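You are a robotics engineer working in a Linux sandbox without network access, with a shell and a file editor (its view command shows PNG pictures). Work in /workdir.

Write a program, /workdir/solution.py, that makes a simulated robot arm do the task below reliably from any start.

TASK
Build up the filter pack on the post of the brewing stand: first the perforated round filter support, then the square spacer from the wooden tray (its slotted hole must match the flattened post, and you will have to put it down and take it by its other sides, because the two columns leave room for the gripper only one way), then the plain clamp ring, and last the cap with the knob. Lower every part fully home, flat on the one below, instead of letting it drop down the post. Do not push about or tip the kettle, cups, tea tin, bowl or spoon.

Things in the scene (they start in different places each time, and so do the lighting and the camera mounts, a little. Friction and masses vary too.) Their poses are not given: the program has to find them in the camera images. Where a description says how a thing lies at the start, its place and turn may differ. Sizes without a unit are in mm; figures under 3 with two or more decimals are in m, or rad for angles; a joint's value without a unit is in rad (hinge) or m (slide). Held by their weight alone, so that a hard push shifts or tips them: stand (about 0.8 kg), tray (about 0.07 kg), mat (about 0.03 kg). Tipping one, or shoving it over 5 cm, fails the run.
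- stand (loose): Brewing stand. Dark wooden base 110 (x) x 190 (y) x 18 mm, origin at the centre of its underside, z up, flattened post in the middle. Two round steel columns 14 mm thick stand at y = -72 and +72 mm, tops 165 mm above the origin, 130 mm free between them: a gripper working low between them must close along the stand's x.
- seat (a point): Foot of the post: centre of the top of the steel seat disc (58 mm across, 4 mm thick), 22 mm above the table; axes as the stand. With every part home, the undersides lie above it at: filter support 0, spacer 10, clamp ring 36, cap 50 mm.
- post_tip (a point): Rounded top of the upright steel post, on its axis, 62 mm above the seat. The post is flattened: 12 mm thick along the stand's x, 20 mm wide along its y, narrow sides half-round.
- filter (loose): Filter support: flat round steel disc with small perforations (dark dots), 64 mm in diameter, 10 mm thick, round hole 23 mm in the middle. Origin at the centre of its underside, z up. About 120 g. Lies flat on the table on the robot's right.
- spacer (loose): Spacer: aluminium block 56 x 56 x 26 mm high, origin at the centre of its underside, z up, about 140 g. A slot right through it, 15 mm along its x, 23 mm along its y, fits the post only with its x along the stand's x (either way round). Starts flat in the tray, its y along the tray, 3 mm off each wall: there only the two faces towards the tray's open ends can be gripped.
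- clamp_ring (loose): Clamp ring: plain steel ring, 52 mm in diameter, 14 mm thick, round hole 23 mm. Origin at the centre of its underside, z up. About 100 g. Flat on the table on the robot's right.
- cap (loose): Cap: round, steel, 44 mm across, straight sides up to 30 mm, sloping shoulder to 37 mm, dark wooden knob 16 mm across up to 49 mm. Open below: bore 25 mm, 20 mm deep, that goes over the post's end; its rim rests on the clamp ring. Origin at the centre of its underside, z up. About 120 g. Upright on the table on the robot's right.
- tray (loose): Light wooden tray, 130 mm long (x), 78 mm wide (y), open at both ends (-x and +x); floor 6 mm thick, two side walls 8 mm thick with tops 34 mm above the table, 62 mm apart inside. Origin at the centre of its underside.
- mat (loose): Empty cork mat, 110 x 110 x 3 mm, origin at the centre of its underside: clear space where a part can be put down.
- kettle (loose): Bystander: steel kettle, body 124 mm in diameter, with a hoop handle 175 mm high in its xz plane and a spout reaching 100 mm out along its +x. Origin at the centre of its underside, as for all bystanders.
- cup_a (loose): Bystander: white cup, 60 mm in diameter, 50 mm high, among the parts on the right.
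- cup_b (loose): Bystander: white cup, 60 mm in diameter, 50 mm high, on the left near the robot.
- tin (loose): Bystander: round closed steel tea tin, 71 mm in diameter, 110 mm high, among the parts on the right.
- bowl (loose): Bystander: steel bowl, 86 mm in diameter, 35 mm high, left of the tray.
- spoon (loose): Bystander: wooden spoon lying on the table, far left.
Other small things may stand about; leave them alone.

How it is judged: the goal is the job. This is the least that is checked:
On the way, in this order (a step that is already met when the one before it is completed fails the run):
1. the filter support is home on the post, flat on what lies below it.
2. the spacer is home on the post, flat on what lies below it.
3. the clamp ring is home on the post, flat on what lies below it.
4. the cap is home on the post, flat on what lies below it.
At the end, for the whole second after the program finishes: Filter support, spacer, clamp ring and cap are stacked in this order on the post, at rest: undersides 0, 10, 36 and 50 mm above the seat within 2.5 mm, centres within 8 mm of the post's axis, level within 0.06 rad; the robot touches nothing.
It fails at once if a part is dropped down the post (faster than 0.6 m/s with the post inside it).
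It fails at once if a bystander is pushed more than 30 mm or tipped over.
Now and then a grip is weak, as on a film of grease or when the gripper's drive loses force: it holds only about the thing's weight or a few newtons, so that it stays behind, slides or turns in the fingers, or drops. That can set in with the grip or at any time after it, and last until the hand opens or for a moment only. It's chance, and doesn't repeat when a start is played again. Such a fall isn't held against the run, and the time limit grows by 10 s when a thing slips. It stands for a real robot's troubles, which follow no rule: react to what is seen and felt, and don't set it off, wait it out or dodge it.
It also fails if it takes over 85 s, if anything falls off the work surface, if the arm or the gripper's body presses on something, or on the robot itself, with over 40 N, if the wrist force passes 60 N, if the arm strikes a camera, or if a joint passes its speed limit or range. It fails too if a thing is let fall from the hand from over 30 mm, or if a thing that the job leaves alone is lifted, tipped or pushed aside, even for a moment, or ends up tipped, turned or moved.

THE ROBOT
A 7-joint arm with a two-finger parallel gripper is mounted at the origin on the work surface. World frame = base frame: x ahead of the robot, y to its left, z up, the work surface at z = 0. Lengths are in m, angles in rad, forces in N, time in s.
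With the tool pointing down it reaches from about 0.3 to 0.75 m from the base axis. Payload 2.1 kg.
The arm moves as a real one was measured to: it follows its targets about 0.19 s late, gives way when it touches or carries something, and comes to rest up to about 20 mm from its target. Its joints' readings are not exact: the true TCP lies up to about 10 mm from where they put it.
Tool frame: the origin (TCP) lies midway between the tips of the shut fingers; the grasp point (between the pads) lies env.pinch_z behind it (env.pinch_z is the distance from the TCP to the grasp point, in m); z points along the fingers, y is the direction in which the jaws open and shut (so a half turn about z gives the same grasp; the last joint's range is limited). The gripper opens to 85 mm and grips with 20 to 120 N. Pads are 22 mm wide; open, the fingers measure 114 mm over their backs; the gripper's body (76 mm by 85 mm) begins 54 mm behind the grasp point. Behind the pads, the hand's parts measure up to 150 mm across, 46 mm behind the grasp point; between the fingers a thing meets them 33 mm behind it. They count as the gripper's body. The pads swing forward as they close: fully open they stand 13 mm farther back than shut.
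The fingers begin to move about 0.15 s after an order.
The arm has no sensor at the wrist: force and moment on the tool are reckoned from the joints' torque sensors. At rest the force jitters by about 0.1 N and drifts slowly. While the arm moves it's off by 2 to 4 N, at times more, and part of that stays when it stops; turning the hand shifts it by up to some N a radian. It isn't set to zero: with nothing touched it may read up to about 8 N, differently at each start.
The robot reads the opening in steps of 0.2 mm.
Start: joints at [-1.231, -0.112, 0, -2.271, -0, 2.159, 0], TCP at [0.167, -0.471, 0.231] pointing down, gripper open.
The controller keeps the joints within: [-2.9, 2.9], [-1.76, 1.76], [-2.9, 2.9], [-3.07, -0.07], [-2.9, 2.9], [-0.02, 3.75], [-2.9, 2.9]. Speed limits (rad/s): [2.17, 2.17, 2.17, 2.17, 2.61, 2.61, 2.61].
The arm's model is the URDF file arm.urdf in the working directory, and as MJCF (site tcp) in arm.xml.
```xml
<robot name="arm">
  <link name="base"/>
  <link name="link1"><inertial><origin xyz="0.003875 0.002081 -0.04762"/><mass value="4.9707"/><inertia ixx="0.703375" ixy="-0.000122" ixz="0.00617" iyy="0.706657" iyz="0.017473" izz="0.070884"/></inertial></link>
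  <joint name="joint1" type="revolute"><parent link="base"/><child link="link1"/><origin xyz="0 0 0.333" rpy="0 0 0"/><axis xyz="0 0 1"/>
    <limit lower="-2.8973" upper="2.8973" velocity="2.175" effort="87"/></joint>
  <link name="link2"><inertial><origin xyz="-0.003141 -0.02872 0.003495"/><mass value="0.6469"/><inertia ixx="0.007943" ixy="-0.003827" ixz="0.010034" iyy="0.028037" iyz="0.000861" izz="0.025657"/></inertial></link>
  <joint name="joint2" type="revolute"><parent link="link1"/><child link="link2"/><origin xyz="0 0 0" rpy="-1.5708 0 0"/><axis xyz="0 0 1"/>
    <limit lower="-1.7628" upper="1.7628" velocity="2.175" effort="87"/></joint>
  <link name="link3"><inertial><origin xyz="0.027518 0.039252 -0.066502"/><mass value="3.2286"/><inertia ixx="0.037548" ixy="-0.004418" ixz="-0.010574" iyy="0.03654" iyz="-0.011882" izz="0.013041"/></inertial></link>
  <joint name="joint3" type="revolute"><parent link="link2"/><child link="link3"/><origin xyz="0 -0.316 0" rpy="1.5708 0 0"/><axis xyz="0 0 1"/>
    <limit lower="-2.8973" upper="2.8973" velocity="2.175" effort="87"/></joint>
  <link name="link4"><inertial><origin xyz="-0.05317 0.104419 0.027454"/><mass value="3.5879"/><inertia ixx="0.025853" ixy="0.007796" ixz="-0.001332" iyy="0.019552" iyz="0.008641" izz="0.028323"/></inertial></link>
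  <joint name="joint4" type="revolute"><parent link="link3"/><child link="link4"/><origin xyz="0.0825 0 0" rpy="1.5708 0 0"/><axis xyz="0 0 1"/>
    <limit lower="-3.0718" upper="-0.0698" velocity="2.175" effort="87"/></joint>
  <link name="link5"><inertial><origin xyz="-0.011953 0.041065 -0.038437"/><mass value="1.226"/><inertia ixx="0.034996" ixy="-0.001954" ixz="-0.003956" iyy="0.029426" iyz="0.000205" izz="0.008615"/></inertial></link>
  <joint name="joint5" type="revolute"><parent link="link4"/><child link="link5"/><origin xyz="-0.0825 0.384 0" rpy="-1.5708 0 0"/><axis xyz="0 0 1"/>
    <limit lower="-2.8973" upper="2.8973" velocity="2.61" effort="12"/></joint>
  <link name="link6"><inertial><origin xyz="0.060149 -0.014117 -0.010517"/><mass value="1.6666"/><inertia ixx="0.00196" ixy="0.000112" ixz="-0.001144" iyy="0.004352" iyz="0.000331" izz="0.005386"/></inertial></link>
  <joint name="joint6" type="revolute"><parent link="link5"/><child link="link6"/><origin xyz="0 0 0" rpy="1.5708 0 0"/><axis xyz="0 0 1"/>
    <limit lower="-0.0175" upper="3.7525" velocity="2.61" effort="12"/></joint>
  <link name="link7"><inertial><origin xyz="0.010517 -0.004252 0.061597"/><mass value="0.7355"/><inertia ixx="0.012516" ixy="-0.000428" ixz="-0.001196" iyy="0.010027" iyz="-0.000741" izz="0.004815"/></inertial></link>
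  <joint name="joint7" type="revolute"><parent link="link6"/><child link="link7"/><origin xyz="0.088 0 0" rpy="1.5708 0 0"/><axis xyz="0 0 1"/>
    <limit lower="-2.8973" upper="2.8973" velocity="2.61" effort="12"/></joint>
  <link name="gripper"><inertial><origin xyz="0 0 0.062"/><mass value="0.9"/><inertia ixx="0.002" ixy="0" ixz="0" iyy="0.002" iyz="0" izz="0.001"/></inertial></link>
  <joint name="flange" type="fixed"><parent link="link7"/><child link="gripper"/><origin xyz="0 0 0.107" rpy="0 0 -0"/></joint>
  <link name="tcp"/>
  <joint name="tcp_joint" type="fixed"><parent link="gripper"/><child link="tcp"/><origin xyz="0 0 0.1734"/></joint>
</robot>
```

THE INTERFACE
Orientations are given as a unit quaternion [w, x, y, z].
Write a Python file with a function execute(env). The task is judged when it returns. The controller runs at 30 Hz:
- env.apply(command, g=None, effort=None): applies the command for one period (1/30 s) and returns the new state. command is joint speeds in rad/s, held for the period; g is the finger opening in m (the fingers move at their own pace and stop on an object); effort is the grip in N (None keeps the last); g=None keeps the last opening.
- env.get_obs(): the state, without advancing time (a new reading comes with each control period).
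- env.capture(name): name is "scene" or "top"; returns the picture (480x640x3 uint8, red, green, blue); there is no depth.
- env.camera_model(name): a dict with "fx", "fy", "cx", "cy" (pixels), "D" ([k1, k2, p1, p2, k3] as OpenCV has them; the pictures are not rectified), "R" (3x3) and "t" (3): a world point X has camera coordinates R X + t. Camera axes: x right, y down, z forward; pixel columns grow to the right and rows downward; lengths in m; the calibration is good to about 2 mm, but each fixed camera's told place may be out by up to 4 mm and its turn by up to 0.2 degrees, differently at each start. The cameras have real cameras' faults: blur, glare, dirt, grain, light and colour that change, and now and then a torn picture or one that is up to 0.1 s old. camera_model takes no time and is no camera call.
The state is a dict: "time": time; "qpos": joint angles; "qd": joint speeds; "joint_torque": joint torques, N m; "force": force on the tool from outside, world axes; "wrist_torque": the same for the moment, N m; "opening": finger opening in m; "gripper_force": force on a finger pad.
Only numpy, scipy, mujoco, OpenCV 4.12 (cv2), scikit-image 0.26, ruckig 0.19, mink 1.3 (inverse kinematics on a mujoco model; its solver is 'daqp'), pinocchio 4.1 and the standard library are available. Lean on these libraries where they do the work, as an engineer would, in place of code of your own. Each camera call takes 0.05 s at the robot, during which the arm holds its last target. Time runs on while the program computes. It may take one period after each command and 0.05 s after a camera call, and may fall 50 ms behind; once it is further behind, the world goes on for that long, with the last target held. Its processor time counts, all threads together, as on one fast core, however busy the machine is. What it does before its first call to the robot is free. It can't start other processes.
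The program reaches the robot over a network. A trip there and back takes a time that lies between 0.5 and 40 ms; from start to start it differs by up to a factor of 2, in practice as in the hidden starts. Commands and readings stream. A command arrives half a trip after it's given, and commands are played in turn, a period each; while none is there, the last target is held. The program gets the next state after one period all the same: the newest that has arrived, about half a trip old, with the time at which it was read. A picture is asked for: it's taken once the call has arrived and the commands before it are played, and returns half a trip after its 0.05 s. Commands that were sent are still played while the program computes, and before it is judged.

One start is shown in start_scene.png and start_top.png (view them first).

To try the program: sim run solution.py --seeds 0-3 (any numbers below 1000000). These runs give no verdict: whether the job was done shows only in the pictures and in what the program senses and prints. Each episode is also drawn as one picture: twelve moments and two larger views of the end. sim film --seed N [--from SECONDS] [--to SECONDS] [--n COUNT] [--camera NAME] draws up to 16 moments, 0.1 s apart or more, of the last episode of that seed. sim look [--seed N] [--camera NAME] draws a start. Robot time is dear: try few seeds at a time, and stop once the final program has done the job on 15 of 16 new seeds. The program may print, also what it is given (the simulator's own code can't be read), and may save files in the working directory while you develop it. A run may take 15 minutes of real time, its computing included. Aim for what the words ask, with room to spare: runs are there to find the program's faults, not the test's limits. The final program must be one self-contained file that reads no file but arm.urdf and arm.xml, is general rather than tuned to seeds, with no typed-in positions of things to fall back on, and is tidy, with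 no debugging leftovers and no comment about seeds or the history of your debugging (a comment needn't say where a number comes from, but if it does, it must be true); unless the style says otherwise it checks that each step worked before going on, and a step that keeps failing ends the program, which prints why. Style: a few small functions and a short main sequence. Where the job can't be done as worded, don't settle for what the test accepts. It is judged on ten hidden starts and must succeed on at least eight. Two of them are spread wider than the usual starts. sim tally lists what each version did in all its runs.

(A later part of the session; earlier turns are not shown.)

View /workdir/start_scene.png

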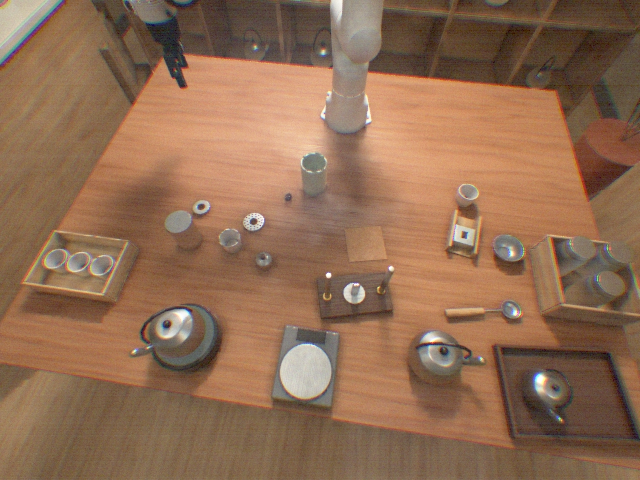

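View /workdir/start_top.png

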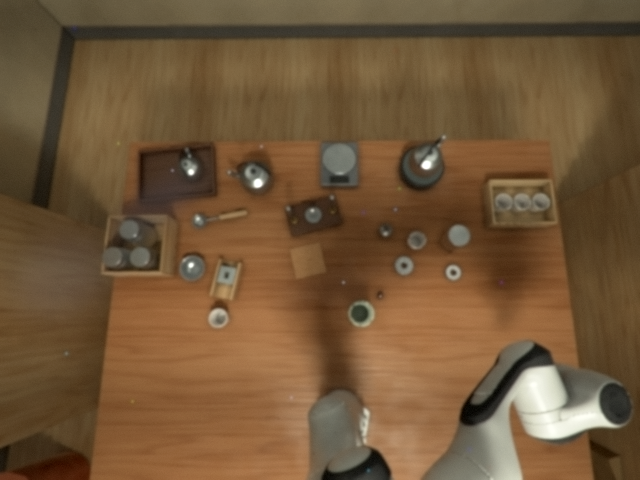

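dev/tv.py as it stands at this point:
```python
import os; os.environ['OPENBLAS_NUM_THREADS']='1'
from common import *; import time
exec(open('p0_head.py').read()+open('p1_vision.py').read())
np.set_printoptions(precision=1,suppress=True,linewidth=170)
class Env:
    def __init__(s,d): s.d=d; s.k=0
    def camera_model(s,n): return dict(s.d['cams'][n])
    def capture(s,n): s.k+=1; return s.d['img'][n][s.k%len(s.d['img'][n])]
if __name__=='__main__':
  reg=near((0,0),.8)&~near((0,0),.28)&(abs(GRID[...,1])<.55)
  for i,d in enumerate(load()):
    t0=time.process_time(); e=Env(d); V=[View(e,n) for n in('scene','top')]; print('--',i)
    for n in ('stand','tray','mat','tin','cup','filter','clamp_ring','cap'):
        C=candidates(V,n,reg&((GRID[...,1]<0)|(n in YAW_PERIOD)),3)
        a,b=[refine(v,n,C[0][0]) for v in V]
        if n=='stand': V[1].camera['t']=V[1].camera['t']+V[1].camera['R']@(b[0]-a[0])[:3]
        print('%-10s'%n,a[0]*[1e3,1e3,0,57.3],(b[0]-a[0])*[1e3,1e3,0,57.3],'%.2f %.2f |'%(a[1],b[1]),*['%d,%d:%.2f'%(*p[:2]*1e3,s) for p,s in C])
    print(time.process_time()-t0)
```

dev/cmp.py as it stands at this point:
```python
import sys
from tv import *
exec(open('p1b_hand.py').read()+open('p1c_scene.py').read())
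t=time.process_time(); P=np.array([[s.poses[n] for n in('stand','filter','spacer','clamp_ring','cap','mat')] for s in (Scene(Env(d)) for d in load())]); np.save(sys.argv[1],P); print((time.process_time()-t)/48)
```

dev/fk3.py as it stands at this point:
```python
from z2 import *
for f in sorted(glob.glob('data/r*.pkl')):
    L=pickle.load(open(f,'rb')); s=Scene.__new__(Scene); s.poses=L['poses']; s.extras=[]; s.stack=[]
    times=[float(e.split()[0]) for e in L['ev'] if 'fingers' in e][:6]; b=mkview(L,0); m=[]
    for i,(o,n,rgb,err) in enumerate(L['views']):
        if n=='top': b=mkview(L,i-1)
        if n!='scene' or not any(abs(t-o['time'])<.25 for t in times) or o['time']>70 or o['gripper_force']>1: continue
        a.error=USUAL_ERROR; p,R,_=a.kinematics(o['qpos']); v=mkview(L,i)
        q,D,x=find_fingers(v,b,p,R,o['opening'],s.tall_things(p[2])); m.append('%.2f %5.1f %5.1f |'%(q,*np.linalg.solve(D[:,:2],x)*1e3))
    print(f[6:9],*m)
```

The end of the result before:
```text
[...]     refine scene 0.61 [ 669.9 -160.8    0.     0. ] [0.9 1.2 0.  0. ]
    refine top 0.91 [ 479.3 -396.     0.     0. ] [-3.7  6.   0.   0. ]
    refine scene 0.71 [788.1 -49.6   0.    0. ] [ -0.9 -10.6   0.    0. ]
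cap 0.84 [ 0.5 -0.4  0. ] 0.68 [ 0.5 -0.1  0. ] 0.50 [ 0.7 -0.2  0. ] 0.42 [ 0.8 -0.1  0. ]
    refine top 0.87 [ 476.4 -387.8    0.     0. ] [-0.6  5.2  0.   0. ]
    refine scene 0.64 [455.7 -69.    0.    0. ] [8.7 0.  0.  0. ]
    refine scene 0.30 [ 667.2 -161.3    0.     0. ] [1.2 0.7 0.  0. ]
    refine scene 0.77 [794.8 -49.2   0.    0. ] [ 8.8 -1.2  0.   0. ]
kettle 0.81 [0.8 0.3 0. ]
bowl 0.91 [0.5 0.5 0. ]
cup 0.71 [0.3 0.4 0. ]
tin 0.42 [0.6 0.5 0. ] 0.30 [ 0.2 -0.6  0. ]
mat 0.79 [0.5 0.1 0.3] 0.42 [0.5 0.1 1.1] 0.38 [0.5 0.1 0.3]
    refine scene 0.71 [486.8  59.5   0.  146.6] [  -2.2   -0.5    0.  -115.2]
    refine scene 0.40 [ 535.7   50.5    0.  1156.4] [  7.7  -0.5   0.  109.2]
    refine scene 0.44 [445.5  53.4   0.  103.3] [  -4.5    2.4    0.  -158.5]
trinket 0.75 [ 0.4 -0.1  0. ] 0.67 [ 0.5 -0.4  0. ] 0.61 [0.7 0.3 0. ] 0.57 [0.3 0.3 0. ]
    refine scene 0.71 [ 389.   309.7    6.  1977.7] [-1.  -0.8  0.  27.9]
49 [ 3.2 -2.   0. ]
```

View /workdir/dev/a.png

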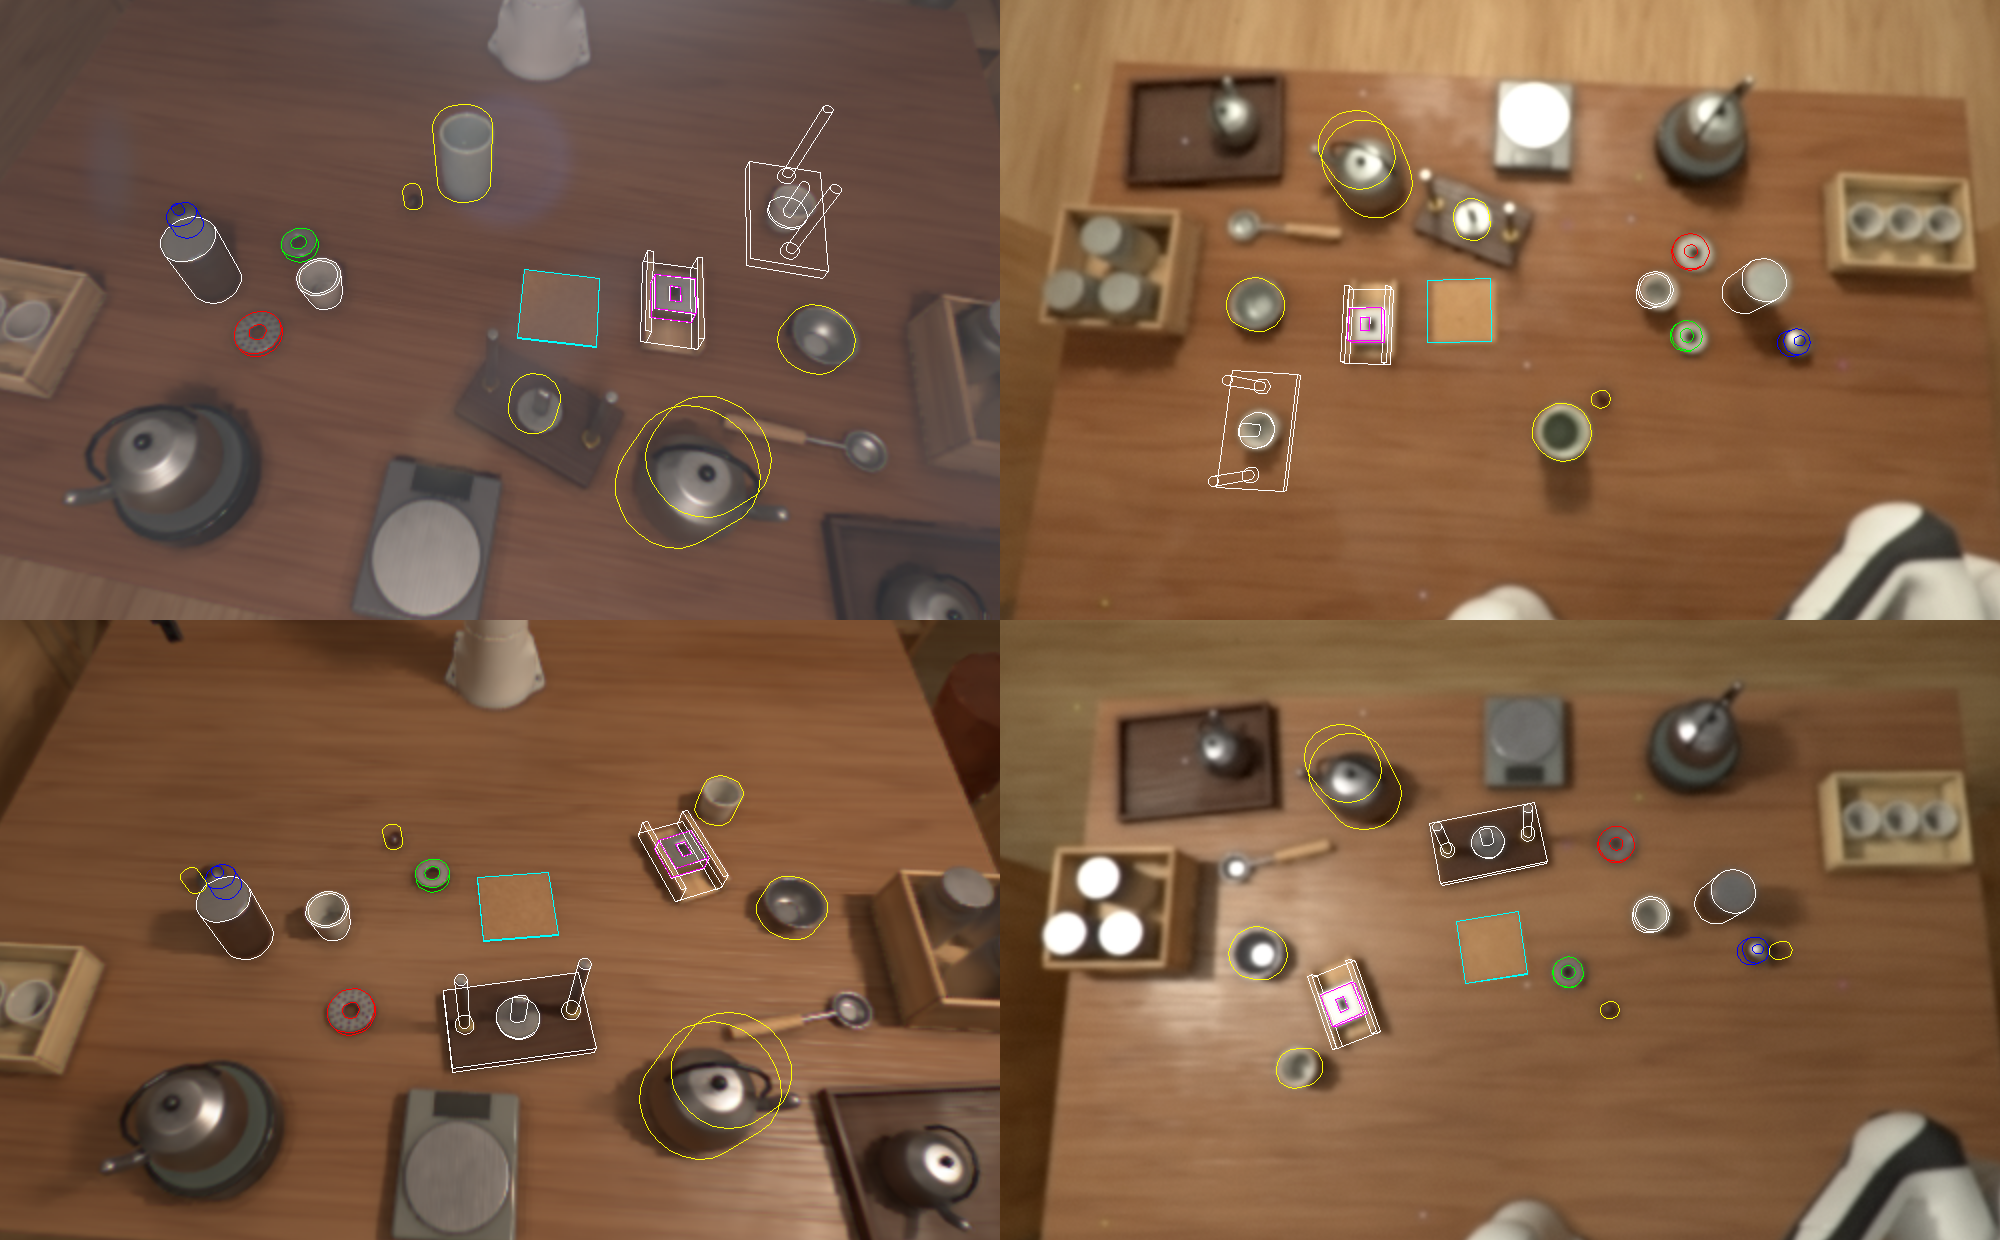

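```bash
cd /workdir; sim film --seed 212 --from 50 --to 66 --n 16; cd dev; cat > t2.py <<'EOF'
import sys
from tv import *
exec(open('p1b_hand.py').read()+open('p1c_scene.py').read())
def ev(v,pose):
    sh=posed(SHAPES['stand'],pose); p=Patch(v,sh,posed([[cylinder(42,0,55)]],pose))
    return 1-p.residual(sh).var()/misfit(p.ground,p.seen).var()
for i,d in enumerate(load()):
    e=Env(d); V=[View(e,n) for n in('scene','top')]
    print(i,end=' ')
    for s,p in search(V,'stand',REACH,[],count=4):
        q,p=refine(V[0],SHAPES['stand'],p,[],True)
        print('| %4d %4d %4d s%.2f q%.2f e %.2f %.2f'%(*p[:2]*1e3,wrap(p[3],np.pi)*57.3,s,q,ev(V[0],p),ev(V[1],p)),end=' ')
    print()
EOF
python t2.py
```

```text
picture: /workdir/pics/part_2_212.png
0 |  652  -41  -19 s0.79 q0.72 e 0.52 0.45 |  463  -90   77 s0.50 q0.66 e 0.05 0.06 |  619  299    4 s0.44 q0.43 e 0.05 0.08 |  524  430    7 s0.43 q0.28 e 0.04 0.15 
1 |  553  -28   18 s0.69 q0.87 e 0.76 0.67 |  470  439  -88 s0.53 q0.52 e 0.08 0.04 |  597  265    0 s0.52 q0.59 e 0.05 0.06 |  463 -355   -6 s0.45 q0.51 e 0.08 0.06 
2 |  588 -123  -16 s0.76 q0.91 e 0.80 0.43 |  507  495    0 s0.48 q0.55 e 0.12 0.14 |  411 -249    3 s0.46 q0.56 e 0.05 0.10 |  312  406   17 s0.46 q0.72 e 0.10 0.12 
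3 |  661   -7    3 s0.75 q0.89 e 0.70 0.57 |  324  373   -1 s0.53 q0.61 e 0.06 0.19 |  493  467  -86 s0.49 q0.47 e 0.04 0.08 |  376 -266  -85 s0.47 q0.72 e 0.02 0.02 
4 |  687  135   -8 s0.66 q0.67 e 0.40 0.55 |  388  367    0 s0.48 q0.51 e 0.01 0.06 |  516  497    0 s0.47 q0.32 e 0.09 0.17 |  249  316   23 s0.46 q0.61 e 0.05 0.13 
5 |  622   32  -16 s0.78 q0.86 e 0.70 0.65 |  471  487  -35 s0.54 q0.56 e 0.06 0.10 |  595  306  -82 s0.53 q0.58 e 0.12 0.19 |  642 -181  -89 s0.49 q0.58 e 0.05 0.17 
6 |  657   73   -5 s0.67 q0.81 e 0.72 0.71 |  550  495    0 s0.53 q0.45 e 0.04 0.10 |  282  459   59 s0.50 q0.58 e 0.20 0.04 |  551 -254   -5 s0.50 q0.58 e 0.10 0.21 
7 |  579   83  -10 s0.73 q0.88 e 0.71 0.56 |  278  385   88 s0.55 q0.51 e 0.05 0.03 |  511  463  -86 s0.55 q0.61 e 0.04 0.02 |  389  295    0 s0.53 q0.59 e 0.05 0.03 
8 |  664   -4   11 s0.76 q0.83 e 0.66 0.51 |  498  509   -3 s0.48 q0.37 e 0.10 0.12 |  694  264   31 s0.45 q0.32 e 0.05 0.08 |  542  391    1 s0.44 q0.41 e 0.10 0.06 
9 |  670   32   11 s0.64 q0.89 e 0.65 0.60 |  449  -64   80 s0.58 q0.72 e 0.11 0.11 |  306  408  -87 s0.54 q0.74 e 0.13 0.03 |  473  496    0 s0.53 q0.59 e 0.05 0.18 
10 |  671  -66  -14 s0.76 q0.85 e 0.71 0.68 |  486 -260  -88 s0.55 q0.74 e 0.11 0.05 |  735  284   45 s0.55 q0.40 e 0.07 0.09 |  565  339   89 s0.52 q0.54 e 0.07 0.16 
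11 |  647   58  -18 s0.67 q0.90 e 0.81 0.91 |  281  387  -84 s0.57 q0.78 e 0.08 0.09 |  549  484    0 s0.54 q0.55 e 0.06 0.17 |  513 -268  -89 s0.53 q0.62 e 0.08 0.08 
12 |  667  -36  -12 s0.70 q0.83 e 0.64 0.74 |  554  273    0 s0.58 q0.69 e 0.12 0.09 |  383  366   -3 s0.55 q0.66 e 0.07 0.14 |  564  443   -1 s0.54 q0.61 e 0.04 0.13 
13 |  651   80   -9 s0.72 q0.88 e 0.75 0.52 |  441  209    0 s0.50 q0.69 e 0.03 0.05 |  542  490    0 s0.48 q0.53 e 0.13 0.21 |  664 -251    0 s0.47 q0.67 e 0.06 0.05 
14 |  640   77   14 s0.73 q0.76 e 0.54 0.77 |  516  457  -89 s0.54 q0.55 e 0.00 0.08 |  322  414   89 s0.54 q0.55 e 0.01 0.04 |  479 -229    0 s0.51 q0.47 e 0.04 0.15 
15 |  663  -65  -18 s0.75 q0.86 e 0.67 0.69 |  335  336  -89 s0.55 q0.64 e 0.03 0.05 |  465  502   -1 s0.55 q0.54 e 0.04 0.10 |  543  338   -3 s0.53 q0.46 e 0.08 0.04 
16 |  600   34   -7 s0.78 q0.89 e 0.76 0.71 |  497  469  -15 s0.59 q0.59 e 0.08 0.17 |  608 -275    9 s0.50 q0.56 e 0.18 0.21 |  496 -261    3 s0.50 q0.69 e 0.04 0.08 
17 |  521   30   14 s0.68 q0.84 e 0.65 0.44 |  567  509   14 s0.52 q0.47 e 0.04 0.06 |  341  359  -84 s0.51 q0.68 e 0.09 0.04 |  574 -306   75 s0.49 q0.68 e 0.02 0.06 
18 |  610  -48  -18 s0.71 q0.78 e 0.60 0.61 |  476  472  -88 s0.50 q0.35 e 0.02 0.04 |  612  373    5 s0.49 q0.57 e 0.06 0.04 |  594 -349  -87 s0.45 q0.56 e 0.03 0.14 
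19 |  674 -118    3 s0.69 q0.76 e 0.60 0.65 |  509  485   -1 s0.58 q0.56 e 0.10 0.21 |  713  263  -45 s0.58 q0.53 e 0.10 0.21 |  433 -367    7 s0.54 q0.52 e 0.11 0.05 
20 |  656   20   -1 s0.68 q0.87 e 0.72 0.52 |  604  247    1 s0.48 q0.63 e 0.02 0.08 |  299  368   74 s0.46 q0.61 e 0.13 0.01 |  546  447  -83 s0.46 q0.43 e 0.04 0.04 
21 |  648    0  -15 s0.69 q0.85 e 0.73 0.46 |  292  431   -2 s0.55 q0.67 e 0.05 0.03 |  481  495   50 s0.53 q0.40 e 0.02 0.05 |  403 -205    1 s0.53 q0.74 e 0.05 0.06 
22 |  606  -20    0 s0.75 q0.90 e 0.82 0.61 |  748  268  -44 s0.53 q0.53 e 0.12 0.12 |  496  494  -89 s0.50 q0.53 e 0.03 0.03 |  307  382  -86 s0.49 q0.50 e 0.09 0.03 
23 |  661  100    9 s0.67 q0.87 e 0.73 0.66 |  554 -127   86 s0.54 q0.80 e 0.11 0.03 |  520  490   89 s0.54 q0.59 e 0.19 0.03 |  353  380  -87 s0.52 q0.45 e 0.14 0.09 
24 |  647   46   -6 s0.68 q0.90 e 0.74 0.80 |  426 -107    1 s0.58 q0.82 e 0.05 0.06 |  740  273  -59 s0.56 q0.55 e 0.10 0.38 |  299  345   -1 s0.55 q0.64 e 0.05 0.08 
25 |  667  -47   -6 s0.62 q0.75 e 0.54 0.39 |  428  -94   -4 s0.57 q0.70 e 0.07 0.10 |  329  379  -85 s0.52 q0.75 e 0.12 0.06 |  482  465   -2 s0.51 q0.59 e 0.05 0.22 
26 |  639   23    0 s0.71 q0.83 e 0.65 0.59 |  369  413    2 s0.58 q0.65 e 0.07 0.12 |  515  437   -2 s0.53 q0.57 e 0.08 0.04 |  492  274   -2 s0.50 q0.50 e 0.08 0.04 
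27 |  664    1    6 s0.64 q0.86 e 0.74 0.27 |  509  446    0 s0.54 q0.61 e 0.03 0.15 |  338  380  -87 s0.47 q0.68 e 0.07 0.06 |  418  255   -1 s0.43 q0.47 e 0.07 0.10 
28 |  653    9  -19 s0.74 q0.89 e 0.72 0.36 |  519  244  -84 s0.55 q0.67 e 0.08 0.08 |  370  355  -89 s0.55 q0.62 e 0.11 0.09 |  549 -277   82 s0.52 q0.60 e 0.06 0.12 
29 |  600 -133    4 s0.68 q0.79 e 0.55 0.66 |  397 -383   89 s0.56 q0.75 e 0.02 0.03 |  511  495  -24 s0.55 q0.49 e 0.14 0.12 |  323  384  -85 s0.51 q0.76 e 0.17 0.12 
30 |  570  -23    8 s0.65 q0.88 e 0.73 0.39 |  306  414    0 s0.49 q0.59 e 0.07 0.09 |  508  496   -2 s0.47 q0.55 e 0.07 0.11 |  485  307   -1 s0.46 q0.54 e 0.05 0.06 
31 |  654  100   12 s0.74 q0.89 e 0.75 0.40 |  537  317   -9 s0.57 q0.68 e 0.05 0.05 |  327  374  -87 s0.56 q0.65 e 0.03 0.03 |  493  486  -87 s0.55 q0.54 e 0.05 0.10 
32 |  557  -60   18 s0.74 q0.87 e 0.78 0.76 |  476  430   76 s0.53 q0.40 e 0.01 0.14 |  391  297  -82 s0.51 q0.62 e 0.11 0.29 |  262  393  -83 s0.48 q0.57 e 0.10 0.08 
33 |  653   17   -5 s0.66 q0.85 e 0.63 0.49 |  483  438   -5 s0.55 q0.52 e 0.03 0.07 |  450  -78  -76 s0.51 q0.59 e 0.05 0.01 |  349  352   -1 s0.51 q0.62 e 0.01 0.03 
34 |  655  -41  -11 s0.70 q0.87 e 0.71 0.87 |  722  272   31 s0.56 q0.49 e 0.11 0.11 |  488  503  -12 s0.48 q0.41 e 0.14 0.09 |  527 -243   85 s0.46 q0.66 e 0.10 0.05 
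35 |  557  -19  -14 s0.70 q0.87 e 0.71 0.48 |  318  412  -89 s0.53 q0.65 e 0.13 0.08 |  524  492   -1 s0.51 q0.43 e 0.04 0.16 |  698  277  -80 s0.50 q0.46 e 0.09 0.12 
36 |  650   82    3 s0.59 q0.88 e 0.76 0.49 |  352  361  -89 s0.52 q0.63 e 0.04 0.08 |  508  444   87 s0.52 q0.59 e 0.05 0.12 |  425  203    0 s0.51 q0.62 e 0.07 0.05 
37 |  549 -106    5 s0.64 q0.75 e 0.53 0.63 |  246  380  -85 s0.59 q0.70 e 0.08 0.03 |  546  434  -88 s0.52 q0.46 e 0.08 0.06 |  423  358    0 s0.51 q0.61 e 0.05 0.05 
38 |  660 -157  -12 s0.73 q0.75 e 0.71 0.40 |  315  401    1 s0.53 q0.61 e 0.10 0.03 |  487  496  -89 s0.50 q0.52 e 0.06 0.10 |  437 -150   87 s0.50 q0.49 e 0.04 0.07 
39 |  643    5  -11 s0.74 q0.87 e 0.77 0.44 |  285  329  -85 s0.57 q0.61 e 0.04 0.06 |  458  338  -87 s0.52 q0.62 e 0.07 0.14 |  551  451  -82 s0.48 q0.52 e 0.05 0.03 
40 |  614   35   10 s0.79 q0.86 e 0.73 0.35 |  504  441   -5 s0.55 q0.61 e 0.01 0.11 |  309  424    0 s0.54 q0.57 e 0.08 0.02 |  747  263  -38 s0.47 q0.62 e 0.06 0.13 
41 |  504  -55   19 s0.63 q0.69 e 0.42 0.88 |  738  279  -44 s0.53 q0.57 e 0.08 0.11 |  546  481   -1 s0.52 q0.60 e 0.12 0.32 |  419  371   -4 s0.51 q0.68 e 0.02 0.06 
42 |  664   60  -12 s0.67 q0.86 e 0.73 0.74 |  478 -322   -1 s0.51 q0.36 e 0.11 0.15 |  529 -204    2 s0.50 q0.50 e 0.05 0.06 |  642 -230    4 s0.49 q0.61 e 0.12 0.12 
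43 |  631   15   16 s0.69 q0.89 e 0.80 0.75 |  518  433  -86 s0.51 q0.60 e 0.02 0.05 |  374  353  -10 s0.51 q0.66 e 0.02 0.03 |  715  287   57 s0.48 q0.54 e 0.17 0.23 
44 |  611  109   -3 s0.59 q0.54 e 0.42 0.81 |  377  386    0 s0.52 q0.40 e 0.02 0.03 |  594  -77   78 s0.52 q0.53 e 0.04 0.23 |  550  438  -79 s0.50 q0.42 e 0.06 0.07 
45 |  625  102  -14 s0.74 q0.88 e 0.75 0.64 |  411 -140   83 s0.56 q0.76 e 0.06 0.05 |  462  497    0 s0.54 q0.57 e 0.09 0.14 |  506 -274  -82 s0.51 q0.49 e 0.02 0.07 
46 |  642   -5   15 s0.66 q0.88 e 0.75 0.76 |  293  464  -89 s0.56 q0.62 e 0.08 0.02 |  480  509   -5 s0.54 q0.50 e 0.04 0.27 |  547 -181    8 s0.52 q0.65 e 0.06 0.14 
47 |  688   77   -3 s0.67 q0.84 e 0.70 0.63 |  503 -193  -89 s0.52 q0.60 e 0.05 0.06 |  429  355   87 s0.48 q0.42 e 0.09 0.15 |  615  506    4 s0.47 q0.47 e 0.15 0.11 
48 |  293  427   89 s0.54 q0.61 e 0.04 0.06 |  501  457  -88 s0.54 q0.59 e 0.09 0.02 |  472  264   -5 s0.52 q0.63 e 0.11 0.04 |  677  101  -19 s0.52 q0.76 e 0.71 0.66 
49 |  671   65   11 s0.76 q0.81 e 0.59 0.62 |  447  -68  -57 s0.53 q0.71 e 0.08 0.02 |  471  457   80 s0.50 q0.54 e 0.02 0.13 |  261  390    7 s0.48 q0.60 e 0.08 0.05
```

View /workdir/pics/part_2_212.png

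```bash
cd /workdir/dev; cat > t2.py <<'EOF'
import sys
from tv import *
exec(open('p1b_hand.py').read()+open('p1c_scene.py').read())
TEMPLATES['stand'].append((LIGHT,18,[(box(110,190,0),-1)]))
def ev(v,pose):
    sh=posed(SHAPES['stand'],pose); p=Patch(v,sh,posed([[cylinder(42,0,55)]],pose))
    return 1-p.residual(sh).var()/misfit(p.ground,p.seen).var()
for i,d in enumerate(load()):
    e=Env(d); V=[View(e,n) for n in('scene','top')]
    print(i,end=' '); M=search(V,'stand',REACH,[],count=6); t0=time.process_time()
    for s,p in M:
        print('| %4d %4d s%.2f e%.2f'%(*p[:2]*1e3,s,(ev(V[0],p)+ev(V[1],p))/2),end=' ')
    print('%.2f'%(time.process_time()-t0))
EOF
python t2.py
cat > t3.py <<'EOF'
import sys
from tv import *
exec(open('p1b_hand.py').read()+open('p1c_scene.py').read())
import pickle
out=[]
for i,d in enumerate(load()):
    if i==48: continue
    s=Scene(Env(d)); V=s.first_views; print(i,end=' ')
    for n in('filter','clamp_ring','cap'):
        o=s.tall_things(); p=s.poses[n]; sh=visible_share(V[0],posed(SHAPES[n],p),o)
        a=refine(V[0],SHAPES[n],p,o); b=refine(V[1],SHAPES[n],p,o)
        print('| %s vis %.2f q%.2f %.2f'%(n[:3],sh,a[0],b[0]),'%5.1f %5.1f'%tuple((b[1]-a[1])[:2]*1e3),end=' ')
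        out.append((i,n,sh,a[1],b[1],o,s.top_shift))
    print()
pickle.dump(out,open('../data/tops.pk','wb'))
EOF
python t3.py
```

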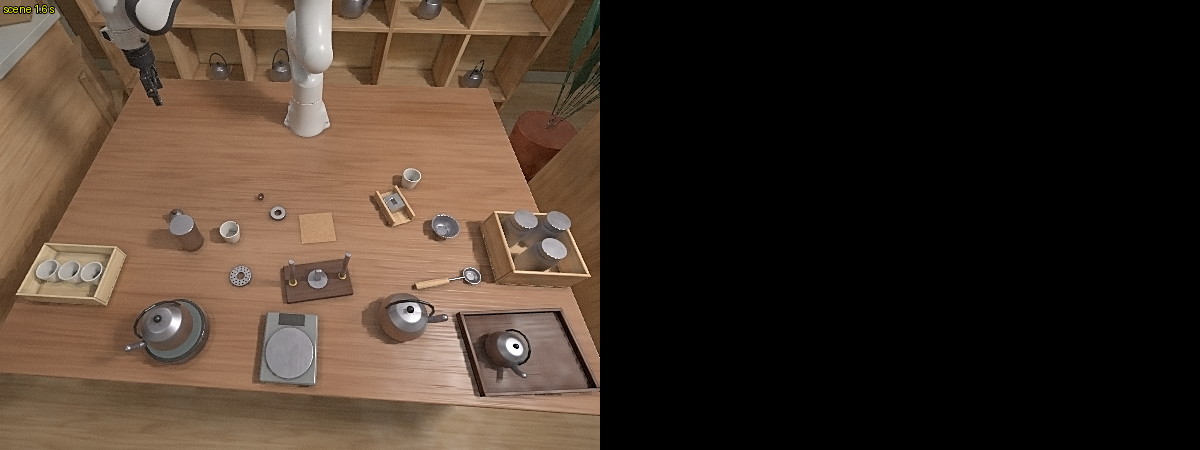

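```text
0 |  657  -41 s0.72 e0.41 |  648  -80 s0.37 e0.11 |  525  429 s0.36 e0.10 |  363  411 s0.35 e0.07 |  624 -380 s0.35 e0.09 |  666   -2 s0.35 e0.16 0.03
1 |  555  -23 s0.61 e0.35 |  471  441 s0.43 e0.07 |  546   15 s0.40 e0.16 |  198 -221 s0.39 e0.12 |  345  -71 s0.38 e0.08 |  237 -251 s0.35 e0.09 0.03
2 |  591 -128 s0.69 e0.46 |  600  -89 s0.41 e0.09 |  501  504 s0.37 e0.10 |  789  -35 s0.36 e0.06 |  582 -167 s0.36 e0.09 |  318  405 s0.36 e0.10 0.03
3 |  660   -8 s0.66 e0.11 |  597 -377 s0.43 e0.23 |  489  465 s0.42 e0.04 |  327  375 s0.37 e0.13 |  642  -44 s0.34 e0.06 |  477  504 s0.34 e0.14 0.03
4 |  687  132 s0.59 e0.25 |  516  519 s0.43 e0.13 |  639 -440 s0.42 e0.16 |  315 -101 s0.37 e0.07 |  261  312 s0.35 e0.07 |  507  480 s0.32 e0.09 0.03
5 |  627   33 s0.71 e0.56 |  468  480 s0.47 e0.07 |  492  513 s0.41 e0.06 |  639 -179 s0.37 e0.12 |  636   72 s0.37 e0.22 |  618   -5 s0.36 e0.15 0.03
6 |  657   72 s0.56 e0.29 |  546  510 s0.41 e0.04 |  303  456 s0.39 e0.04 |  453 -347 s0.35 e0.11 |  651  117 s0.34 e0.07 |  519  480 s0.33 e0.05 0.03
7 |  579   81 s0.66 e0.47 |  504  465 s0.42 e0.12 |  423 -449 s0.36 e0.02 |  276  390 s0.35 e0.06 |  597 -443 s0.35 e0.14 |  396  294 s0.32 e0.03 0.03
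8 |  669   -5 s0.73 e0.44 |  504  519 s0.43 e0.12 |  738  261 s0.41 e0.11 |  642 -431 s0.39 e0.19 |  330  -89 s0.38 e0.10 |  699  252 s0.38 e0.14 0.03
9 |  672   33 s0.56 e0.45 |  441  -62 s0.45 e0.10 |  381 -296 s0.40 e0.06 |  477  495 s0.37 e0.13 |  426 -158 s0.35 e0.09 |  546 -218 s0.33 e0.03 0.03
10 |  672  -68 s0.70 e0.67 |  741  273 s0.46 e0.09 |  519  444 s0.43 e0.04 |  156 -221 s0.43 e0.10 |  330  429 s0.41 e0.18 |  663 -107 s0.40 e0.12 0.03
11 |  645   57 s0.53 e0.35 |  471 -431 s0.44 e0.04 |  297  384 s0.40 e0.07 |  225  168 s0.39 e0.21 |  552  486 s0.39 e0.10 |  522 -266 s0.38 e0.08 0.03
12 |  666  -29 s0.58 e0.51 |  648    6 s0.36 e0.06 |  555  273 s0.35 e0.10 |  477 -269 s0.34 e0.12 |  648  -65 s0.33 e0.14 |  384  372 s0.33 e0.10 0.03
13 |  657   78 s0.61 e0.33 |  324  420 s0.35 e0.06 |  531  513 s0.34 e0.17 |  402 -116 s0.34 e0.08 |  540  474 s0.32 e0.07 |  648   39 s0.32 e0.15 0.03
14 |  639   78 s0.61 e0.66 |  513  477 s0.40 e0.06 |  489 -365 s0.39 e0.09 |  477 -227 s0.34 e0.10 |  621  114 s0.32 e0.12 |  723  318 s0.31 e0.03 0.03
15 |  660  -62 s0.63 e0.50 |  462  513 s0.40 e0.04 |  444 -434 s0.35 e0.15 |  336  342 s0.34 e0.05 |  642  -26 s0.32 e0.05 |  642  -98 s0.32 e0.12 0.03
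16 |  603   36 s0.70 e0.39 |  489  483 s0.51 e0.08 |  612   75 s0.39 e0.23 |  480  444 s0.36 e0.13 |  609 -278 s0.36 e0.20 |  513 -254 s0.36 e0.06 0.03
17 |  528   36 s0.60 e0.35 |  564  516 s0.44 e0.06 |  519   75 s0.37 e0.10 |  360  363 s0.37 e0.09 |  546    0 s0.31 e0.19 |  543 -209 s0.31 e0.05 0.03
18 |  612  -50 s0.60 e0.16 |  477  468 s0.40 e0.02 |  348  -80 s0.39 e0.08 |  516 -497 s0.35 e0.13 |  621  -11 s0.34 e0.05 |  603  -89 s0.31 e0.14 0.03
19 |  675 -116 s0.61 e0.16 |  507  489 s0.47 e0.13 |  723  267 s0.47 e0.14 |  348  -62 s0.36 e0.11 |  429 -368 s0.34 e0.05 |  666  -77 s0.33 e0.11 0.03
20 |  657   18 s0.62 e0.08 |  462 -146 s0.36 e0.05 |  552  444 s0.35 e0.04 |  312  363 s0.34 e0.10 |  606  246 s0.29 e0.05 |  639   54 s0.29 e0.03 0.03
21 |  642    3 s0.60 e0.08 |  483  501 s0.49 e0.04 |  453  528 s0.35 e0.05 |  651   42 s0.34 e0.17 |  303  -53 s0.34 e0.06 |  546 -182 s0.33 e0.07 0.03
22 |  606  -17 s0.68 e0.22 |  744  264 s0.49 e0.09 |  495  495 s0.41 e0.03 |  597   21 s0.37 e0.04 |  597  -56 s0.37 e0.06 |  399 -215 s0.37 e0.08 0.03
23 |  660   99 s0.52 e0.42 |  366  378 s0.40 e0.11 |  528  495 s0.37 e0.05 |  366 -254 s0.34 e0.05 |  489 -233 s0.31 e0.04 |  732  297 s0.31 e0.09 0.03
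24 |  645   45 s0.56 e0.31 |  741  273 s0.45 e0.24 |  471  492 s0.42 e0.09 |  423 -107 s0.38 e0.05 |  591  513 s0.38 e0.08 |  456 -410 s0.34 e0.05 0.03
25 |  669  -50 s0.50 e0.22 |  426  -98 s0.39 e0.07 |  612  486 s0.37 e0.08 |  489  477 s0.34 e0.07 |  321 -389 s0.34 e0.13 |  348  369 s0.31 e0.08 0.03
26 |  633   24 s0.64 e0.19 |  510  438 s0.41 e0.06 |  723  318 s0.35 e0.10 |  624   63 s0.35 e0.12 |  333  -62 s0.34 e0.07 |  642  -14 s0.33 e0.18 0.03
27 |  666    3 s0.57 e0.15 |  513  447 s0.39 e0.08 |  642 -254 s0.37 e0.16 |  363  372 s0.31 e0.08 |  657  -35 s0.31 e0.11 |  150  375 s0.31 e0.05 0.03
28 |  651    9 s0.66 e0.39 |  456  528 s0.38 e0.07 |  603  510 s0.36 e0.07 |  372  360 s0.36 e0.11 |  552 -275 s0.35 e0.12 |  732  297 s0.35 e0.06 0.03
29 |  609 -131 s0.54 e0.19 |  516  501 s0.47 e0.06 |  396 -383 s0.39 e0.03 |  474 -557 s0.37 e0.14 |  348  381 s0.35 e0.11 |  480  519 s0.33 e0.16 0.03
30 |  570  -26 s0.55 e0.19 |  789  -38 s0.35 e0.07 |  615 -440 s0.33 e0.15 |  306  414 s0.32 e0.08 |  507  498 s0.32 e0.09 |  489  303 s0.30 e0.05 0.03
31 |  648  102 s0.65 e0.49 |  483  489 s0.47 e0.05 |  327  378 s0.35 e0.03 |  534  321 s0.34 e0.06 |  456  519 s0.32 e0.26 |  630   66 s0.32 e0.04 0.03
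32 |  561  -59 s0.70 e0.63 |  474  441 s0.47 e0.08 |  552  -20 s0.40 e0.15 |  579  -95 s0.40 e0.23 |  627 -431 s0.39 e0.18 |  273  393 s0.37 e0.09 0.03
33 |  651   21 s0.57 e0.10 |  477  447 s0.37 e0.07 |  555  495 s0.37 e0.07 |  444  -77 s0.35 e0.04 |  375 -452 s0.33 e0.03 |  552 -236 s0.32 e0.09 0.03
34 |  657  -41 s0.61 e0.62 |  729  267 s0.52 e0.10 |  489  513 s0.45 e0.11 |  318  -98 s0.40 e0.11 |  570 -362 s0.38 e0.11 |  321  408 s0.35 e0.14 0.03
35 |  564  -14 s0.58 e0.51 |  525  504 s0.44 e0.12 |  396 -512 s0.41 e0.10 |  336  -74 s0.38 e0.04 |  711  273 s0.37 e0.10 |  357 -503 s0.37 e0.19 0.03
36 |  642   75 s0.47 e0.11 |  720  276 s0.42 e0.10 |  501  450 s0.40 e0.11 |  564 -161 s0.35 e0.07 |  423  198 s0.32 e0.07 |  789  -38 s0.32 e0.07 0.03
37 |  552 -104 s0.55 e0.17 |  540  435 s0.44 e0.10 |  264  375 s0.40 e0.07 |  315  -56 s0.39 e0.12 |  786   45 s0.33 e0.06 |  279  -74 s0.33 e0.18 0.03
38 |  663 -155 s0.66 e0.51 |  483  495 s0.41 e0.08 |  672 -116 s0.37 e0.19 |  576 -434 s0.36 e0.19 |  654 -194 s0.35 e0.16 |  315  408 s0.34 e0.07 0.03
39 |  639    3 s0.64 e0.52 |  543  453 s0.40 e0.04 |  291  330 s0.37 e0.06 |  558 -398 s0.35 e0.13 |  630   42 s0.33 e0.09 |  621  -32 s0.32 e0.15 0.03
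40 |  618   33 s0.74 e0.39 |  153 -290 s0.50 e0.22 |  501  426 s0.44 e0.07 |  192 -299 s0.40 e0.10 |  336  -50 s0.40 e0.12 |  627   -5 s0.39 e0.16 0.03
41 |  504  -53 s0.48 e0.30 |  735  288 s0.42 e0.09 |  537  480 s0.36 e0.09 |  420 -158 s0.33 e0.03 |  744  249 s0.31 e0.08 |  423  363 s0.30 e0.07 0.03
42 |  666   57 s0.58 e0.59 |  477 -323 s0.39 e0.14 |  537 -203 s0.34 e0.06 |  357 -308 s0.33 e0.03 |  732  297 s0.32 e0.19 |  630 -401 s0.31 e0.18 0.03
43 |  630   15 s0.60 e0.76 |  582  531 s0.37 e0.08 |  702  282 s0.35 e0.17 |  510  441 s0.35 e0.05 |  657  285 s0.34 e0.04 |  612   87 s0.34 e0.08 0.03
44 |  612  108 s0.48 e0.25 |  549  438 s0.38 e0.15 |  591  -77 s0.34 e0.04 |  618  492 s0.30 e0.04 |  786   57 s0.30 e0.03 |  195  474 s0.30 e0.05 0.03
45 |  627   99 s0.63 e0.60 |  465  495 s0.44 e0.13 |  618   60 s0.36 e0.12 |  513 -269 s0.35 e0.12 |  402 -143 s0.34 e0.07 |  372  408 s0.34 e0.15 0.03
46 |  642    0 s0.52 e0.16 |  336  -56 s0.42 e0.11 |  483  516 s0.41 e0.16 |  543 -179 s0.39 e0.07 |  576 -332 s0.36 e0.11 |  303  459 s0.34 e0.06 0.03
47 |  687   75 s0.55 e0.17 |  492  507 s0.40 e0.15 |  504 -191 s0.36 e0.06 |  561 -401 s0.36 e0.13 |  279  408 s0.36 e0.05 |  336  -98 s0.34 e0.05 0.03
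48 |  675   99 s0.36 e0.49 |  498  453 s0.34 e0.09 |  294  429 s0.32 e0.05 |  471  258 s0.31 e0.09 |  639 -290 s0.28 e0.09 |  558 -230 s0.26 e0.08 0.03
49 |  672   63 s0.73 e0.41 |  471  450 s0.45 e0.08 |  444  -71 s0.45 e0.07 |  273  384 s0.39 e0.06 |  534 -374 s0.37 e0.14 |  483  492 s0.37 e0.11 0.03
0 | fil vis 1.00 q0.89 0.99   0.5  -0.6 | cla vis 1.00 q0.85 0.98   0.4  -0.4 | cap vis 1.00 q0.78 0.89  -5.6   5.5 
1 | fil vis 1.00 q0.83 0.99   0.2  -0.3 | cla vis 1.00 q0.91 0.99   0.4  -0.6 | cap vis 1.00 q0.82 0.86  -7.4   5.1 
2 | fil vis 0.71 q0.80 0.97  -1.1  -2.9 | cla vis 1.00 q0.94 0.97  -0.4   0.9 | cap vis 1.00 q0.83 0.83  -2.4   2.0 
3 | fil vis 0.97 q0.85 0.98  -0.7  -0.8 | cla vis 1.00 q0.86 0.99  -2.0  -1.9 | cap vis 1.00 q0.79 0.91   0.1   7.1 
4 | fil vis 1.00 q0.76 0.97  -0.6   1.5 | cla vis 1.00 q0.79 0.98  -1.1   2.5 | cap vis 0.95 q0.65 0.91  -4.1   9.1 
5 | fil vis 1.00 q0.84 0.98   0.2   5.2 | cla vis 1.00 q0.91 0.98  -1.9   1.7 | cap vis 1.00 q0.85 0.86  -9.7   5.2 
6 | fil vis 1.00 q0.85 0.98   0.8  -0.6 | cla vis 1.00 q0.89 0.98   0.3  -0.3 | cap vis 1.00 q0.83 0.85  -1.9  -0.1 
7 | fil vis 1.00 q0.82 0.98   2.8   1.3 | cla vis 1.00 q0.91 0.98   1.8   0.4 | cap vis 1.00 q0.75 0.89   3.4  10.8 
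8 | fil vis 0.98 q0.82 0.98  -1.1  -1.1 | cla vis 0.38 q0.94 0.98  -1.7  -1.3 | cap vis 1.00 q0.82 0.90  -3.2   4.8 
9 | fil vis 1.00 q0.82 0.98  -1.5   0.5 | cla vis 1.00 q0.96 0.95  -1.2   0.3 | cap vis 1.00 q0.84 0.88  -3.3   0.8 
10 | fil vis 1.00 q0.85 0.99  -0.5   0.5 | cla vis 1.00 q0.94 0.99   0.1  -0.7 | cap vis 1.00 q0.79 0.87  -2.0   6.0 
11 | fil vis 1.00 q0.78 0.92  -0.7   0.2 | cla vis 1.00 q0.90 0.93   0.5  -0.1 | cap vis 1.00 q0.82 0.93  -2.0   1.1 
12 | fil vis 0.97 q0.88 0.99   0.0   0.3 | cla vis 1.00 q0.90 0.98   0.4  -0.3 | cap vis 0.99 q0.83 0.90  -0.3  -0.4 
13 | fil vis 1.00 q0.81 0.97   1.3  -1.7 | cla vis 0.97 q0.90 0.99   0.8  -2.0 | cap vis 1.00 q0.83 0.87  -1.0   3.3 
14 | fil vis 1.00 q0.80 0.98   0.7  -1.7 | cla vis 1.00 q0.71 0.96  -0.7  -2.0 | cap vis 0.98 q0.74 0.91  -0.6  -1.0 
15 | fil vis 0.96 q0.85 0.98   0.3  -1.5 | cla vis 1.00 q0.90 0.98   0.1  -1.5 | cap vis 1.00 q0.82 0.94  -1.7   2.3 
16 | fil vis 1.00 q0.84 0.98   0.7  -2.7 | cla vis 0.50 q0.94 0.97   1.0  -4.0 | cap vis 1.00 q0.79 0.94   0.6  -3.0 
17 | fil vis 1.00 q0.85 0.99   0.1   0.5 | cla vis 1.00 q0.88 0.98   0.9   1.8 | cap vis 1.00 q0.84 0.84   0.2   0.4 
18 | fil vis 0.96 q0.79 0.99   1.6  -1.0 | cla vis 1.00 q0.82 0.99   1.6  -0.1 | cap vis 1.00 q0.73 0.78  -6.8   3.2 
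19 | fil vis 1.00 q0.69 0.99  -1.6   1.7 | cla vis 1.00 q0.61 0.98  -1.9   1.4 | cap vis 1.00 q0.74 0.90  -6.0   2.3 
20 | fil vis 0.89 q0.88 0.97   0.5   1.4 | cla vis 1.00 q0.93 0.98   1.3   1.1 | cap vis 1.00 q0.76 0.89  -7.4  12.2 
21 | fil vis 1.00 q0.84 0.99   0.9   0.2 | cla vis 1.00 q0.91 0.99   0.8  -0.2 | cap vis 0.94 q0.82 0.85  -1.0   1.4 
22 | fil vis 1.00 q0.89 0.99   0.0   1.2 | cla vis 1.00 q0.91 0.99  -0.5   0.6 | cap vis 0.64 q0.84 0.86   0.4   9.1 
23 | fil vis 1.00 q0.90 0.99   0.1  -0.1 | cla vis 1.00 q0.92 0.98   0.5  -0.3 | cap vis 1.00 q0.83 0.90  -3.5   5.0 
24 | fil vis 1.00 q0.91 0.98   0.9  -0.1 | cla vis 1.00 q0.92 0.98   1.2   0.2 | cap vis 1.00 q0.83 0.86   3.2   5.1 
25 | fil vis 0.96 q0.84 0.99   0.8  -0.3 | cla vis 1.00 q0.92 0.99   0.3  -0.0 | cap vis 0.91 q0.74 0.92  -7.3   0.3 
26 | fil vis 1.00 q0.89 0.99  -1.2  -1.1 | cla vis 1.00 q0.90 0.98  -0.5  -3.6 | cap vis 1.00 q0.80 0.84   0.2   0.0 
27 | fil vis 0.60 q0.86 0.98  -2.6   1.4 | cla vis 1.00 q0.89 0.95  -1.3   0.2 | cap vis 1.00 q0.86 0.84  -3.8   0.3 
28 | fil vis 1.00 q0.91 0.97   0.2  -0.6 | cla vis 1.00 q0.86 0.97   0.8  -0.9 | cap vis 1.00 q0.84 0.87   4.5   4.3 
29 | fil vis 1.00 q0.85 0.99  -0.4   0.9 | cla vis 0.91 q0.92 0.99   0.1  -0.3 | cap vis 1.00 q0.83 0.89  -6.5   3.7 
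30 | fil vis 0.95 q0.86 0.96   0.4  -0.2 | cla vis 1.00 q0.90 0.96  -0.9  -0.1 | cap vis 1.00 q0.82 0.85   0.9   6.1 
31 | fil vis 1.00 q0.91 0.97  -0.8   1.5 | cla vis 0.89 q0.93 0.97  -1.2   1.8 | cap vis 1.00 q0.81 0.87  -2.7   6.3 
32 | fil vis 1.00 q0.89 0.98   0.7  -0.4 | cla vis 1.00 q0.89 0.98   1.3  -1.0 | cap vis 1.00 q0.80 0.83  -1.4   1.6 
33 | fil vis 1.00 q0.82 0.98   0.8   0.7 | cla vis 1.00 q0.93 0.98   2.0   0.3 | cap vis 1.00 q0.81 0.87  -1.4   0.8 
34 | fil vis 0.16 q0.90 0.99  -1.5  -0.3 | cla vis 1.00 q0.93 0.99  -0.1   0.6 | cap vis 1.00 q0.80 0.84  -7.4   4.0 
35 | fil vis 1.00 q0.86 0.99  -0.3   1.2 | cla vis 1.00 q0.90 0.99  -0.3   0.8 | cap vis 1.00 q0.75 0.90  -2.6   5.3 
36 | fil vis 1.00 q0.89 0.97   1.4  -0.1 | cla vis 0.91 q0.90 0.92   1.5  -1.1 | cap vis 1.00 q0.86 0.84   3.6   2.0 
37 | fil vis 1.00 q0.72 0.98  -1.1   0.6 | cla vis 0.74 q0.75 0.97  -1.4   0.5 | cap vis 1.00 q0.79 0.89  -4.5   4.2 
38 | fil vis 0.93 q0.86 0.96  -1.1  -0.4 | cla vis 1.00 q0.91 0.97  -0.5  -1.5 | cap vis 1.00 q0.86 0.90   0.9   4.0 
39 | fil vis 1.00 q0.89 0.97  -1.4  -0.7 | cla vis 1.00 q0.92 0.91  -0.5  -1.6 | cap vis 1.00 q0.84 0.87   2.3   8.6 
40 | fil vis 1.00 q0.78 0.98  -0.3  -1.5 | cla vis 1.00 q0.87 0.99  -0.6  -0.6 | cap vis 1.00 q0.83 0.92  -0.9  -0.2 
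41 | fil vis 1.00 q0.86 0.99  -0.1   0.3 | cla vis 0.63 q0.95 0.99  -0.6   0.0 | cap vis 1.00 q0.78 0.92  -0.4   2.5 
42 | fil vis 1.00 q0.83 0.94   2.7   2.5 | cla vis 1.00 q0.91 0.97   2.2   1.1 | cap vis 1.00 q0.85 0.84   1.3   3.0 
43 | fil vis 0.98 q0.83 0.97   2.6   0.6 | cla vis 1.00 q0.91 0.97   2.7  -0.0 | cap vis 1.00 q0.86 0.88   5.0   1.7 
44 | fil vis 1.00 q0.72 0.99   1.0  -1.4 | cla vis 1.00 q0.60 0.98  -0.1  -2.8 | cap vis 1.00 q0.50 0.93  -1.3  -1.0 
45 | fil vis 0.98 q0.87 0.98  -1.0  -2.6 | cla vis 1.00 q0.86 0.99  -0.6  -0.4 | cap vis 1.00 q0.91 0.92  -5.4  -0.8 
46 | fil vis 1.00 q0.88 0.96   0.6   0.6 | cla vis 1.00 q0.91 0.97   1.0   0.9 | cap vis 1.00 q0.85 0.90  -4.6   1.1 
47 | fil vis 1.00 q0.84 0.98   0.5   0.0 | cla vis 1.00 q0.92 0.99   0.5  -0.6 | cap vis 1.00 q0.83 0.90   0.2   8.3 
49 | fil vis 1.00 q0.83 0.96  -0.2  -0.8 | cla vis 1.00 q0.94 0.98  -0.3   0.4 | cap vis 0.33 q0.68 0.87  -1.3  -1.2
```

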